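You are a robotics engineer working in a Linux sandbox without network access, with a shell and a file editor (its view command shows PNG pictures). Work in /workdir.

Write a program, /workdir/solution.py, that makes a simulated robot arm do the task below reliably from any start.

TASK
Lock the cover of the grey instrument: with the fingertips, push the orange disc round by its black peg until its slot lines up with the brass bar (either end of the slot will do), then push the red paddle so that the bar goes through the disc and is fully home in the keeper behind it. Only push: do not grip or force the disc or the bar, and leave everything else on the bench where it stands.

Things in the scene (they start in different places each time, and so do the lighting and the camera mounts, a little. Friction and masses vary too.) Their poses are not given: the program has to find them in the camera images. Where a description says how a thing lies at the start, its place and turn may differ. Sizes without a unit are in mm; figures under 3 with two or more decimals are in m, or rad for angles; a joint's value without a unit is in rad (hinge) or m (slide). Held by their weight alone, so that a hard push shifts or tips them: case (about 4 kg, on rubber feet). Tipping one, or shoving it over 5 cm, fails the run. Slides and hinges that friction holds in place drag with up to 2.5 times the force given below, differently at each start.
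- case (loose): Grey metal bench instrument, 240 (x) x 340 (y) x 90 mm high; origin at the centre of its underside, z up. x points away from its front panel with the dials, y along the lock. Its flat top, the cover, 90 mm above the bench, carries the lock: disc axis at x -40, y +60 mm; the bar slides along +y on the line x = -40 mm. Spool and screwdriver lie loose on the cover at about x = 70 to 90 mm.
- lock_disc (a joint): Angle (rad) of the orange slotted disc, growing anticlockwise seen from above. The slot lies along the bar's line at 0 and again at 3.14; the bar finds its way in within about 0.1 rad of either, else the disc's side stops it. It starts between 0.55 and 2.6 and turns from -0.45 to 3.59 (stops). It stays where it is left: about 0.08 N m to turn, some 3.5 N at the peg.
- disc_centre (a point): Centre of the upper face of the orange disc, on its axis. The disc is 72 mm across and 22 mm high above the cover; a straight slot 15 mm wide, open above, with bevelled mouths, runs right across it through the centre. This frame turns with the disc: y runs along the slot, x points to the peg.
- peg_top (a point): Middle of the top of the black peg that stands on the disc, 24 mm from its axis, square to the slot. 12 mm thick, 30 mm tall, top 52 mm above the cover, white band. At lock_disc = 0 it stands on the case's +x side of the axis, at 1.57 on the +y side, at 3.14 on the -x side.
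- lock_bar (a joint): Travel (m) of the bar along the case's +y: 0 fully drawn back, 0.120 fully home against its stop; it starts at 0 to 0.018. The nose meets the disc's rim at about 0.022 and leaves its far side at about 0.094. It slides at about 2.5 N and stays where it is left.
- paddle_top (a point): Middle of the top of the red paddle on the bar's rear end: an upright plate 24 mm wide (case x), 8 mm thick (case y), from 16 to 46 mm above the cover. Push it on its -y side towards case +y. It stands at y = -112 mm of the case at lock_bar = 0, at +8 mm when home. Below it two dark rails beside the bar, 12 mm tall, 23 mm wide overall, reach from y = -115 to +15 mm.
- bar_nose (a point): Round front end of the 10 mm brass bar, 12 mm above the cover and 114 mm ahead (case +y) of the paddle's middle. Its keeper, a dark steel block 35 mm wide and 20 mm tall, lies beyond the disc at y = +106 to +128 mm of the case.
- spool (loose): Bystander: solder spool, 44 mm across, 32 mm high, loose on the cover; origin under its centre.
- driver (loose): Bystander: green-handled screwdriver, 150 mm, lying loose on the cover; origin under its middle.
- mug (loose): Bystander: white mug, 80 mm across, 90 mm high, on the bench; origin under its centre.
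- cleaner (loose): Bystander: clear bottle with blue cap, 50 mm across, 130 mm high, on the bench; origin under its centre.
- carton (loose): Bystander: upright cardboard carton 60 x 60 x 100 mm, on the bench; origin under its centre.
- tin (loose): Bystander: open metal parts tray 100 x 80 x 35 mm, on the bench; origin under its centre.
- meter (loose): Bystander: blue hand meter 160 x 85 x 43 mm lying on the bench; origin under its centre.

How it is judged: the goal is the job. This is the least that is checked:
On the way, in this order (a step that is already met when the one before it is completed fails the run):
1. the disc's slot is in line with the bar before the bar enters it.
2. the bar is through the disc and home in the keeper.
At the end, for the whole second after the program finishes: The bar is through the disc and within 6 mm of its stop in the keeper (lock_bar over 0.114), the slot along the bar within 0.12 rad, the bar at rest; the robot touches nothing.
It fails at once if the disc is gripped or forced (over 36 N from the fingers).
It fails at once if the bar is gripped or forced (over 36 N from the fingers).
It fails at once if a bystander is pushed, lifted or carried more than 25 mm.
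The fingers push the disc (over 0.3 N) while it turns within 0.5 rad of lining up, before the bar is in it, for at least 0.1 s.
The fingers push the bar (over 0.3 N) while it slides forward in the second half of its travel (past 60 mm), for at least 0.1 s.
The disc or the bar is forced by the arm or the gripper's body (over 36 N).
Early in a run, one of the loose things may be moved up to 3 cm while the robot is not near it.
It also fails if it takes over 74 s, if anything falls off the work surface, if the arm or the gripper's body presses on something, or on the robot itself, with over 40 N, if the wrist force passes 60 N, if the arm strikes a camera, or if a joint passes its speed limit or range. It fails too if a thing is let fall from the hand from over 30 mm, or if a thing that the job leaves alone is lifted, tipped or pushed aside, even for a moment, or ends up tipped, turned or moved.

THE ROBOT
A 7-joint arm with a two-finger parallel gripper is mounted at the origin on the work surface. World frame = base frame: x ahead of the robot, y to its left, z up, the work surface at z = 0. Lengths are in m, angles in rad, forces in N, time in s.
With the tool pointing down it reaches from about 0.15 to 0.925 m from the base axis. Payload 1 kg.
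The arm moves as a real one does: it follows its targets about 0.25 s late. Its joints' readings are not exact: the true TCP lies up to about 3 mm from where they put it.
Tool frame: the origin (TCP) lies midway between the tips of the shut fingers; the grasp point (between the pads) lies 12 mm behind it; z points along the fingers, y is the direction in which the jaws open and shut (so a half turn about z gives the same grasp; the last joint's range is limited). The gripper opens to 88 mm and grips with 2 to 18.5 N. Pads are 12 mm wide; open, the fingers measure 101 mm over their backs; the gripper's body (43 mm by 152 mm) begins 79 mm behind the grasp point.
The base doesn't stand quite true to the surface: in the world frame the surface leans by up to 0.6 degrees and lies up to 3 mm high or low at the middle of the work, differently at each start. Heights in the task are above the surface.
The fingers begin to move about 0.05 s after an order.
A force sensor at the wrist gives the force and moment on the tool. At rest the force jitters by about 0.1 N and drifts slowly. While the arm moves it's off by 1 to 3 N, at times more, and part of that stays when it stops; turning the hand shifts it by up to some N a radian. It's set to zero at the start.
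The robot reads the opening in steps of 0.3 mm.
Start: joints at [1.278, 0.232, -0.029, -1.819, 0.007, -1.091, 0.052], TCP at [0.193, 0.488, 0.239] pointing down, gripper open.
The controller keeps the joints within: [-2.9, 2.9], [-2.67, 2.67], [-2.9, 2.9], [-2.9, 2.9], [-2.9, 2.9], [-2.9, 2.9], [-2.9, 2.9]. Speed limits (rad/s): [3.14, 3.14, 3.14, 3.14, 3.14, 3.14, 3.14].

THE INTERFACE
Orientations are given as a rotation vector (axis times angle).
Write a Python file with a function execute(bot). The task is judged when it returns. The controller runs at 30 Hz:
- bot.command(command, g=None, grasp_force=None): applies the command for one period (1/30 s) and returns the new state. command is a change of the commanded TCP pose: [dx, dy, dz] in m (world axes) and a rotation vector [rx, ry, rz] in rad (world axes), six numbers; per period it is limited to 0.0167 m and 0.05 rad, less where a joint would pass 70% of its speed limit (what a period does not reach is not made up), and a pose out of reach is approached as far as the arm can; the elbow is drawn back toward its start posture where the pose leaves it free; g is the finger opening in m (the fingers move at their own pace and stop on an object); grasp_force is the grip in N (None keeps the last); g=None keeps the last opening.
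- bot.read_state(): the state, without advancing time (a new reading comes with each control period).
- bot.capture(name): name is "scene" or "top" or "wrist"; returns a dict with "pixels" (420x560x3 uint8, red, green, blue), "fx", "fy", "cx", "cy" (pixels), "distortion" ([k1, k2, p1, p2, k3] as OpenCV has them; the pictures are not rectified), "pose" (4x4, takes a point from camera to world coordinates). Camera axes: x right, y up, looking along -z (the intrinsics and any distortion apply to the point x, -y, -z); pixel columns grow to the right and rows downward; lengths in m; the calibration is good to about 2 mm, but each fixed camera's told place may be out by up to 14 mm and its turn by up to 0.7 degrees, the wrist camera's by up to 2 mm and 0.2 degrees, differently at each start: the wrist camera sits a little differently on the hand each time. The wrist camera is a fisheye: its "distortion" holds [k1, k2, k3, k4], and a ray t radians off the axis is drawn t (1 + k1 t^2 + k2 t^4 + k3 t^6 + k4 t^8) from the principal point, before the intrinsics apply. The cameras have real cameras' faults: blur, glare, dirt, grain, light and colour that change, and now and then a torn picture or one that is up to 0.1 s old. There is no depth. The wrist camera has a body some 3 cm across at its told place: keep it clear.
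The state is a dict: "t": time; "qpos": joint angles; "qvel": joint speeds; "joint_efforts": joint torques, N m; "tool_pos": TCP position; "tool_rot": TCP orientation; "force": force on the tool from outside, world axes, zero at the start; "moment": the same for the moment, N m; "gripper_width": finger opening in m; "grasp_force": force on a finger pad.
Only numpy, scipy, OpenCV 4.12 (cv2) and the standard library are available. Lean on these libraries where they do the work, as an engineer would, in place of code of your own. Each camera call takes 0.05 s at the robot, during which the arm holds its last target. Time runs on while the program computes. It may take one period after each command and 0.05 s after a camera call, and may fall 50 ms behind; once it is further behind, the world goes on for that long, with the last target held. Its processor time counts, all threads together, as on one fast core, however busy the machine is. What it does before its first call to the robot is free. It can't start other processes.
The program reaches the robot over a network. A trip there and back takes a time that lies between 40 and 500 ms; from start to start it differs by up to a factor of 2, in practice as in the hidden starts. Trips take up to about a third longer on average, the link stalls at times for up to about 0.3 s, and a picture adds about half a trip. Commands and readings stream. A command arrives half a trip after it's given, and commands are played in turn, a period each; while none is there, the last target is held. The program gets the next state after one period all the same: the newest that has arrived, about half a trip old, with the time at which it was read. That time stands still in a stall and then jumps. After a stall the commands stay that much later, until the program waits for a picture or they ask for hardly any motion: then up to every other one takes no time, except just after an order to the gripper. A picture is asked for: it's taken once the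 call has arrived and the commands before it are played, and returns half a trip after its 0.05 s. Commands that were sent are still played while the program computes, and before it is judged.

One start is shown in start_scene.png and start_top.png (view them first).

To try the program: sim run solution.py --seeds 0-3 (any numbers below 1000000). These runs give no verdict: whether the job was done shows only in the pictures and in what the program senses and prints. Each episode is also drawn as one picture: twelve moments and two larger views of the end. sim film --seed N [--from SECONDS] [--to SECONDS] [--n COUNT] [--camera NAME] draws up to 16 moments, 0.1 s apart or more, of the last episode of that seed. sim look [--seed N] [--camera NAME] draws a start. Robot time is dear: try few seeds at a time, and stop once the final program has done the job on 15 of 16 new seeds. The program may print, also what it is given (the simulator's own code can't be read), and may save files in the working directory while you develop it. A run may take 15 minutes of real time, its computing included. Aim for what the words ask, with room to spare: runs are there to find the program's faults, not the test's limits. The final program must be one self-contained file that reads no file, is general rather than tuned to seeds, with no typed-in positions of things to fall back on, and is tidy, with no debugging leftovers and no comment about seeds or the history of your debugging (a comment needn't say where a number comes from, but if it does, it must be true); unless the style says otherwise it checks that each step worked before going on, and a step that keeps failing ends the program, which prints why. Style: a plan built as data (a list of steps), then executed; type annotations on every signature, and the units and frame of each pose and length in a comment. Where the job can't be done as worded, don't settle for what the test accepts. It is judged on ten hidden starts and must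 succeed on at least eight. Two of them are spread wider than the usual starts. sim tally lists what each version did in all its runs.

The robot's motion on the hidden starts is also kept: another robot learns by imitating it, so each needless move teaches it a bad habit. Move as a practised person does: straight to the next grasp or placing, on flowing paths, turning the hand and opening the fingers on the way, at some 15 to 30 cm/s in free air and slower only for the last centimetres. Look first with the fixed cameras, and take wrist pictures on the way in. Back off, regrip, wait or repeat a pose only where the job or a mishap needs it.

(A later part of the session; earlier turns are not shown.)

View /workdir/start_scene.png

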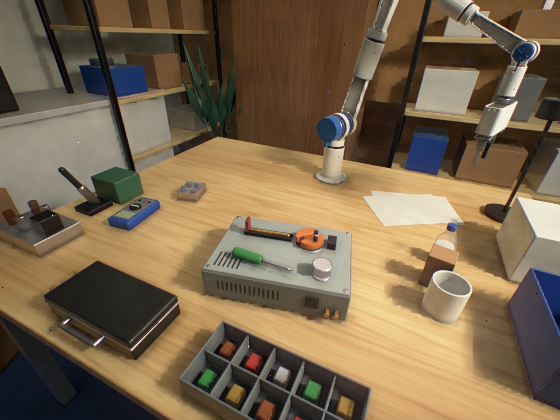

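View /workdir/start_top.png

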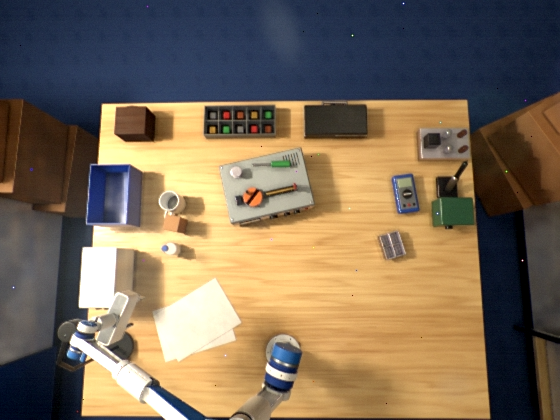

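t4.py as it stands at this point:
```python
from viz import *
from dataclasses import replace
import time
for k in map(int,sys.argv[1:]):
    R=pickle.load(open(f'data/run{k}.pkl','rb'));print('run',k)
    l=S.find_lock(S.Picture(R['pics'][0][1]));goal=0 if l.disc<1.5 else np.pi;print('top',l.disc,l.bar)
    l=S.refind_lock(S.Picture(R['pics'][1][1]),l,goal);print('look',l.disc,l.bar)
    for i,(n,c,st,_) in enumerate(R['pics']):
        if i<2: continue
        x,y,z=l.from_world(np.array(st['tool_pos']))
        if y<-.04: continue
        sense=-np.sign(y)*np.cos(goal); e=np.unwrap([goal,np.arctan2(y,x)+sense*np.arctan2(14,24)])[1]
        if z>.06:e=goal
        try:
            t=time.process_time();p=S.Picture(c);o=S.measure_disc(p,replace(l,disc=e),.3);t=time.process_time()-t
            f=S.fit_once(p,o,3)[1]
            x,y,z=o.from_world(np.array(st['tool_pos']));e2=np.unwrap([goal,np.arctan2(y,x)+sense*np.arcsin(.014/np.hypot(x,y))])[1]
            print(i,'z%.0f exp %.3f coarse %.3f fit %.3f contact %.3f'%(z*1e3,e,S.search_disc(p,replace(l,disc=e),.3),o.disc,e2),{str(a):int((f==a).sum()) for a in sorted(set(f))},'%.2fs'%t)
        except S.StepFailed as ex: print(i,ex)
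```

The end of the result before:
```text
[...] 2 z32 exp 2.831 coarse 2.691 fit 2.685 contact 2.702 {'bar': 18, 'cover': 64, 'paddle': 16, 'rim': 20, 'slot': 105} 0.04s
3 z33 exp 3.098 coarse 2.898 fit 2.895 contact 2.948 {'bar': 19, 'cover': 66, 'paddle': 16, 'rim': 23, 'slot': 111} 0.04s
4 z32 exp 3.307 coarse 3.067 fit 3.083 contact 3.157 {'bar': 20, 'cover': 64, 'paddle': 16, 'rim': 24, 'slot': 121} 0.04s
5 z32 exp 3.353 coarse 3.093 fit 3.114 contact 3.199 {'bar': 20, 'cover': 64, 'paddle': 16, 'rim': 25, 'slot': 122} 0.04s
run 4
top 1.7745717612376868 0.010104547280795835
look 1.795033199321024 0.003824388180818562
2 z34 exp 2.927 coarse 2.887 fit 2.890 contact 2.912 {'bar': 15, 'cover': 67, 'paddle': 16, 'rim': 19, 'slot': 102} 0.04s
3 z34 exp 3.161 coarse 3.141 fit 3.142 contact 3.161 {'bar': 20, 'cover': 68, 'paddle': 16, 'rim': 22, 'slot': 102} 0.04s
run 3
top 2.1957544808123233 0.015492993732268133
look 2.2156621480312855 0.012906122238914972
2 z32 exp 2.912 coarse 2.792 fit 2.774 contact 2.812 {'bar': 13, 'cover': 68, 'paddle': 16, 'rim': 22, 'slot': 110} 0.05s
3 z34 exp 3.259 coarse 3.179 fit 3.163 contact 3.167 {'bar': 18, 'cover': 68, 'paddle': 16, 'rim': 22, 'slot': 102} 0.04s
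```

```bash
cd /workdir; sed -i 's/"slot": 18}/"slot": 12}/' solution.py; OMP_NUM_THREADS=1 python3 t4.py 7 | tail -17
cat > truth.py <<'E'

def _truth(job):
    job.arm.follow(job.lift_off()+[Waypoint(job.hand_pose(points(-0.03,-0.06,0.075)),0.2)],settle=0.6)
    print('TRUTH:'); job.arm.look('wrist',lambda p:measure_disc(p,job.lock,0.3))
    push_bar(job)
PLAN[4]=replace(PLAN[4],act=_truth)
E
cat solution.py tail.py truth.py > dev.py; sim run dev.py --seeds 1-3;  sim run dev.py --seeds 5-7
```

```text
2 z31 exp 0.242 coarse 0.322 fit 0.334 contact 0.264 {'bar': 9, 'cover': 60, 'paddle': 11, 'rim': 9, 'slot': 27} 0.03s
3 z29 exp 0.117 coarse 0.217 fit 0.235 contact 0.165 {'bar': 6, 'cover': 62, 'paddle': 12, 'rim': 10, 'slot': 28} 0.04s
4 z29 exp 0.110 coarse 0.210 fit 0.231 contact 0.155 {'bar': 10, 'cover': 60, 'paddle': 11, 'rim': 9, 'slot': 24} 0.04s
5 z29 exp 0.108 coarse 0.208 fit 0.223 contact 0.154 {'bar': 9, 'cover': 61, 'paddle': 12, 'rim': 9, 'slot': 22} 0.04s
6 z32 exp 0.094 coarse 0.194 fit 0.185 contact 0.132 {'bar': 1, 'cover': 64, 'paddle': 11, 'rim': 9, 'slot': 22} 0.04s
7 z32 exp 0.088 coarse 0.168 fit 0.176 contact 0.127 {'bar': 8, 'cover': 63, 'paddle': 10, 'rim': 9, 'slot': 23} 0.04s
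8 z32 exp 0.087 coarse 0.167 fit 0.167 contact 0.125 {'bar': 7, 'cover': 64, 'paddle': 12, 'rim': 9, 'slot': 22} 0.04s
9 z32 exp 0.072 coarse 0.152 fit 0.170 contact 0.106 {'bar': 7, 'cover': 65, 'paddle': 12, 'rim': 9, 'slot': 22} 0.04s
10 z32 exp 0.064 coarse 0.124 fit 0.142 contact 0.096 {'bar': 6, 'cover': 63, 'paddle': 12, 'rim': 8, 'slot': 19} 0.04s
11 z32 exp 0.062 coarse 0.122 fit 0.135 contact 0.094 {'bar': 3, 'cover': 64, 'paddle': 12, 'rim': 9, 'slot': 17} 0.04s
12 z32 exp 0.063 coarse 0.123 fit 0.140 contact 0.091 {'bar': 7, 'cover': 62, 'paddle': 13, 'rim': 9, 'slot': 18} 0.04s
13 z32 exp 0.055 coarse 0.115 fit 0.131 contact 0.085 {'bar': 5, 'cover': 64, 'paddle': 12, 'rim': 8, 'slot': 17} 0.04s
14 z32 exp 0.045 coarse 0.105 fit 0.110 contact 0.076 {'bar': 3, 'cover': 63, 'paddle': 12, 'rim': 8, 'slot': 17} 0.04s
15 z32 exp 0.045 coarse 0.105 fit 0.112 contact 0.074 {'bar': 3, 'cover': 64, 'paddle': 12, 'rim': 8, 'slot': 17} 0.04s
16 z32 exp 0.042 coarse 0.102 fit 0.107 contact 0.069 {'bar': 9, 'cover': 63, 'paddle': 14, 'rim': 8, 'slot': 19} 0.04s
17 z32 exp 0.041 coarse 0.101 fit 0.106 contact 0.069 {'bar': 7, 'cover': 62, 'paddle': 12, 'rim': 8, 'slot': 18} 0.04s
18 z97 exp 0.000 coarse 0.120 fit 0.104 contact -0.032 {'bar': 10, 'cover': 86, 'paddle': 12, 'rim': 9, 'slot': 33} 0.04s
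seed 1: ran (21.85 s, 0.22 s of it while the program computed)
  peaks (forces smoothed over 0.04 s; joint_speed as a share of its limit): {'wrist_N': 13.88, 'joint_speed': 0.3}
  printed:
    t 0.15 [583.6 177.3  71.9] yaw 0.495 disc 1.192 (1.131) bar 4.2 (9) lean [0. 0.] tcp [-195.9  459.2  166. ] F [ 0.1 -0.   0. ]
    t 3.33 [591.7 155.   86.3] yaw 0.494 disc 1.189 (1.230) bar 4.2 (4) lean [0.001 0.004] tcp [-49.4  44.9 105.8] F [0.5 0.5 0.1]
    t 6.72 [592.4 155.4  85.8] yaw 0.489 disc 0.356 (0.321) bar 3.5 (4) lean [ 0.002 -0.001] tcp [22.2 20.9 32.6] F [-2.9  4.4  3.7]
    t 8.21 [592.9 155.6  85.5] yaw 0.491 disc 0.108 (0.013) bar 3.6 (4) lean [0.003 0.001] tcp [24.8 14.9 32.2] F [-1.6  5.6  2. ]
    line up the slot, try 1 of 7: the slot is +0.108 rad off the bar's line
    another wrist picture: the rim does not show clearly
    another wrist picture: the rim does not show clearly
    looking from above: the rim does not show clearly
    t 11.80 [591.9 156.3  83.9] yaw 0.494 disc -0.035 (-0.030) bar 3.7 (7) lean [ 0.002 -0.001] tcp [  0.6   2.8 121.7] F [-0.3  0.  -0.3]
    TRUTH:
    t 13.45 [591.5 157.8  83.6] yaw 0.494 disc -0.036 (-0.035) bar 3.3 (4) lean [-0.003 -0.002] tcp [-30.2 -62.   75.2] F [-0.4 -0.1  0.3]
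    t 18.47 [590.8 157.7  85.5] yaw 0.495 disc -0.035 (-0.035) bar 119.0 (123) lean [-0.002  0.001] tcp [ -0.2 -66.8  25.5] F [ -0.6 -11.9  -6.6]
    locked: the slot was -0.035 rad off the bar's line, the bar is at 119.0 mm
    saved 10
seed 2: ran (20.33 s, 0.16 s of it while the program computed)
  peaks (forces smoothed over 0.04 s; joint_speed as a share of its limit): {'wrist_N': 14.27, 'joint_speed': 0.3}
  printed:
    t 0.23 [580.5 108.3  92.8] yaw -0.448 disc 1.775 (1.811) bar 15.2 (14) lean [-0.  0.] tcp [-513.8  174.1  145. ] F [-0.2 -0.1 -0.1]
    t 3.68 [568.6 106.2  84.2] yaw -0.454 disc 1.789 (1.810) bar 9.1 (15) lean [-0.     0.002] tcp [-23.2  49.1 129.4] F [-0.3 -0.8  0.4]
    t 7.36 [566.9 105.6  85.4] yaw -0.454 disc 2.745 (2.746) bar 8.0 (7) lean [ 0.003 -0.005] tcp [-19.7  22.8  32.8] F [ 3.7  5.  -3.9]
    t 8.91 [567.  105.7  85.3] yaw -0.455 disc 3.044 (3.039) bar 7.9 (9) lean [ 0.003 -0.005] tcp [-24.6  15.8  33.5] F [ 2.7  6.2 -5.4]
    line up the slot, try 1 of 7: the slot is -0.098 rad off the bar's line
    t 10.07 [567.1 105.8  85.2] yaw -0.455 disc 3.127 (3.112) bar 8.0 (9) lean [ 0.002 -0.005] tcp [-25.1  13.8  33.6] F [ 1.8  6.2 -5.3]
    TRUTH:
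    t 12.15 [568.5 106.7  84. ] yaw -0.456 disc 3.138 (3.127) bar 9.0 (11) lean [-0.001 -0.005] tcp [-30.7 -61.5  76.7] F [ 0.  -0.   0.2]
    t 17.08 [568.3 107.1  85.4] yaw -0.454 disc 3.127 (3.127) bar 119.4 (123) lean [ 0.    -0.002] tcp [ -0.8 -64.9  27.3] F [ -4.9 -11.4   7.7]
    locked: the slot was -0.015 rad off the bar's line, the bar is at 119.4 mm
    saved 9
seed 3: ran (19.54 s, 0.18 s of it while the program computed)
  peaks (forces smoothed over 0.04 s; joint_speed as a share of its limit): {'wrist_N': 8.2, 'joint_speed': 0.27}
  printed:
    t 0.16 [528.7  31.9  85.4] yaw 0.090 disc 0.762 (0.911) bar 6.5 (10) lean [0.    0.001] tcp [-293.6  484.2  152.1] F [-0.1  0.2  0. ]
    t 3.50 [529.   43.   84.5] yaw 0.086 disc 0.742 (0.750) bar 3.8 (8) lean [-0.001  0.002] tcp [-50.   40.4 121.1] F [-0.3 -0.4 -0.4]
    t 6.66 [529.4  41.8  85.6] yaw 0.084 disc 0.207 (0.100) bar 5.6 (4) lean [ 0.001 -0.003] tcp [23.2 18.3 32.1] F [-0.9  4.1  0.6]
    t 7.98 [529.5  41.7  85.6] yaw 0.084 disc 0.068 (-0.034) bar 5.4 (6) lean [ 0.001 -0.003] tcp [24.1 14.9 33. ] F [ 1.5  4.5 -4.6]
    line up the slot, try 1 of 7: the slot is +0.068 rad off the bar's line
    t 9.07 [529.4  41.7  85.5] yaw 0.085 disc -0.037 (-0.155) bar 5.4 (6) lean [ 0.001 -0.003] tcp [24.2 12.2 33.8] F [ 1.3  4.6 -4.6]
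    TRUTH:
    t 11.22 [529.9  43.2  83.4] yaw 0.086 disc -0.041 (-0.037) bar 4.1 (7) lean [-0.002 -0.005] tcp [-30.2 -61.1  77.8] F [ 0.  -0.2 -0.3]
    t 16.19 [529.4  43.4  85.1] yaw 0.085 disc -0.037 (-0.037) bar 119.3 (123) lean [-0.002 -0.003] tcp [ -0.9 -65.2  27.4] F [ 1.4 -7.1 -3.8]
    locked: the slot was -0.037 rad off the bar's line, the bar is at 119.3 mm
    saved 8
seed 1 drawn, picture: /workdir/pics/film_13_1.png
seed 2 drawn, picture: /workdir/pics/film_13_2.png
seed 3 drawn, picture: /workdir/pics/film_13_3.png
3 run
seed 5: ran (26.15 s, 0.45 s of it while the program computed)
  peaks (forces smoothed over 0.04 s; joint_speed as a share of its limit): {'wrist_N': 14.97, 'joint_speed': 0.25}
  printed:
    t 0.12 [616.8 121.7  79. ] yaw -0.251 disc 0.683 (0.651) bar 8.6 (10) lean [-0.     0.001] tcp [-501.7  249.1  158.4] F [ 0.1  0.1 -0.1]
    t 3.53 [619.6 123.4  84. ] yaw -0.243 disc 0.662 (0.710) bar 1.3 (5) lean [0.001 0.001] tcp [-43.5  49.7 114.8] F [ 0.3 -0.2 -0.3]
    t 6.58 [618.6 121.5  86. ] yaw -0.244 disc 0.496 (0.259) bar 3.1 (1) lean [ 0.004 -0.001] tcp [19.5 25.7 30.2] F [-3.9  4.2  3.3]
    t 8.33 [618.7 121.4  85.9] yaw -0.245 disc 0.177 (0.135) bar 3.6 (4) lean [ 0.003 -0.001] tcp [23.5 18.5 31.2] F [ 6.4 10.2 -7.7]
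    line up the slot, try 1 of 7: the slot is +0.177 rad off the bar's line
    t 9.53 [618.8 121.5  86. ] yaw -0.244 disc -0.068 (-0.099) bar 3.9 (4) lean [ 0.001 -0.001] tcp [24.4 11.7 31.8] F [ 6.   7.8 -5.6]
    line up the slot, try 2 of 7: the slot is -0.068 rad off the bar's line
    t 12.58 [619.  121.9  86.1] yaw -0.244 disc -0.077 (-0.011) bar 4.3 (5) lean [-0.001 -0.   ] tcp [ 23.3 -15.8  33. ] F [-3.1 -4.2  1.6]
    line up the slot, try 3 of 7: the slot is -0.077 rad off the bar's line
    t 13.69 [619.  121.9  86.1] yaw -0.244 disc -0.080 (-0.003) bar 4.5 (4) lean [-0.001  0.   ] tcp [ 23.4 -15.7  32.9] F [-3.5 -5.8  1.2]
    line up the slot, try 4 of 7: the slot is -0.080 rad off the bar's line
    t 14.81 [619.  121.9  86. ] yaw -0.244 disc -0.048 (0.024) bar 4.1 (4) lean [-0. -0.] tcp [ 23.6 -14.9  33.1] F [-3.2 -6.4  0.8]
    line up the slot, try 5 of 7: the slot is -0.048 rad off the bar's line
    t 15.90 [619.  121.8  86.1] yaw -0.244 disc -0.011 (0.056) bar 4.3 (4) lean [-0. -0.] tcp [ 23.9 -13.8  33. ] F [-3.  -6.6  0.8]
    TRUTH:
    t 17.86 [620.1 122.6  83.7] yaw -0.243 disc -0.022 (-0.031) bar 2.8 (5) lean [ 0.    -0.002] tcp [-30.6 -60.5  78.2] F [ 0.8 -0.4 -0.6]
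    t 22.88 [619.5 123.3  85.4] yaw -0.243 disc -0.011 (-0.011) bar 119.2 (123) lean [ 0.001 -0.   ] tcp [ -1.1 -65.   28.9] F [ -3.4 -10.5   7.7]
    locked: the slot was -0.011 rad off the bar's line, the bar is at 119.2 mm
    saved 13
seed 6: ran (18.42 s, 0.25 s of it while the program computed)
  peaks (forces smoothed over 0.04 s; joint_speed as a share of its limit): {'wrist_N': 8.43, 'joint_speed': 0.23}
  printed:
    t 0.13 [653.5 -48.3  83.3] yaw -0.130 disc 2.577 (2.591) bar 9.8 (10) lean [-0. -0.] tcp [-526.   471.9  154.9] F [ 0.   0.1 -0.1]
    t 4.19 [656.1 -45.5  87.4] yaw -0.139 disc 2.573 (2.550) bar 7.1 (9) lean [0. 0.] tcp [-50.   60.7 116. ] F [ 0.5 -0.7 -0. ]
    t 7.11 [655.5 -45.1  87.7] yaw -0.140 disc 3.027 (3.032) bar 5.4 (7) lean [-0.001 -0.004] tcp [-21.6  16.5  33.2] F [ 2.9  2.9 -2. ]
    t 8.32 [655.4 -45.2  88. ] yaw -0.141 disc 3.141 (3.148) bar 5.8 (7) lean [-0.    -0.004] tcp [-23.7  14.3  33.4] F [ 3.1  3.  -2.4]
    TRUTH:
    t 10.27 [656.4 -44.   86.8] yaw -0.141 disc 3.135 (3.121) bar 7.6 (10) lean [-0.002 -0.001] tcp [-31.1 -61.7  76.7] F [ 0.3 -0.2 -0. ]
    t 15.16 [656.1 -43.8  88.4] yaw -0.141 disc 3.141 (3.141) bar 120.0 (123) lean [-0.002  0.002] tcp [ -0.7 -63.8  27.4] F [-2.1 -8.4 -1.2]
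    locked: the slot was -0.000 rad off the bar's line, the bar is at 120.0 mm
    saved 12
seed 7: ran (18.32 s, 0.21 s of it while the program computed)
  peaks (forces smoothed over 0.04 s; joint_speed as a share of its limit): {'wrist_N': 15.45, 'joint_speed': 0.29}
  printed:
    t 0.14 [559.4 236.6  92.9] yaw -0.296 disc 1.158 (1.151) bar 17.2 (16) lean [-0.  0.] tcp [-423.7  133.5  144.9] F [-0.1  0.1 -0.1]
    t 3.09 [561.5 240.9  90.4] yaw -0.304 disc 1.160 (1.170) bar 11.0 (17) lean [0.002 0.005] tcp [-66.5  23.9 122.6] F [ 0.  -0.2 -0. ]
    t 6.64 [562.2 240.   91.1] yaw -0.305 disc 0.403 (0.248) bar 12.0 (12) lean [ 0.006 -0.   ] tcp [21.  21.4 32. ] F [ 0.6  4.8 -0.7]
    t 8.23 [562.3 240.   91.2] yaw -0.306 disc -0.040 (-0.138) bar 13.0 (14) lean [ 0.003 -0.001] tcp [24.9 10.9 32.7] F [ 2.9  4.2 -3.6]
    TRUTH:
    t 10.36 [563.2 241.5  88.8] yaw -0.302 disc -0.067 (-0.080) bar 11.8 (15) lean [ 0.001 -0.004] tcp [-30.1 -61.4  78. ] F [-0.1 -0.3  0. ]
    t 15.01 [562.7 242.   90.4] yaw -0.301 disc -0.040 (-0.040) bar 118.6 (123) lean [ 0.003 -0.003] tcp [  0.1 -66.3  28.4] F [ -4.9 -11.8   8.7]
    locked: the slot was -0.040 rad off the bar's line, the bar is at 118.6 mm
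    saved 11
seed 5 drawn, picture: /workdir/pics/film_16_5.png
seed 6 drawn, picture: /workdir/pics/film_16_6.png
seed 7 drawn, picture: /workdir/pics/film_16_7.png
3 run
```

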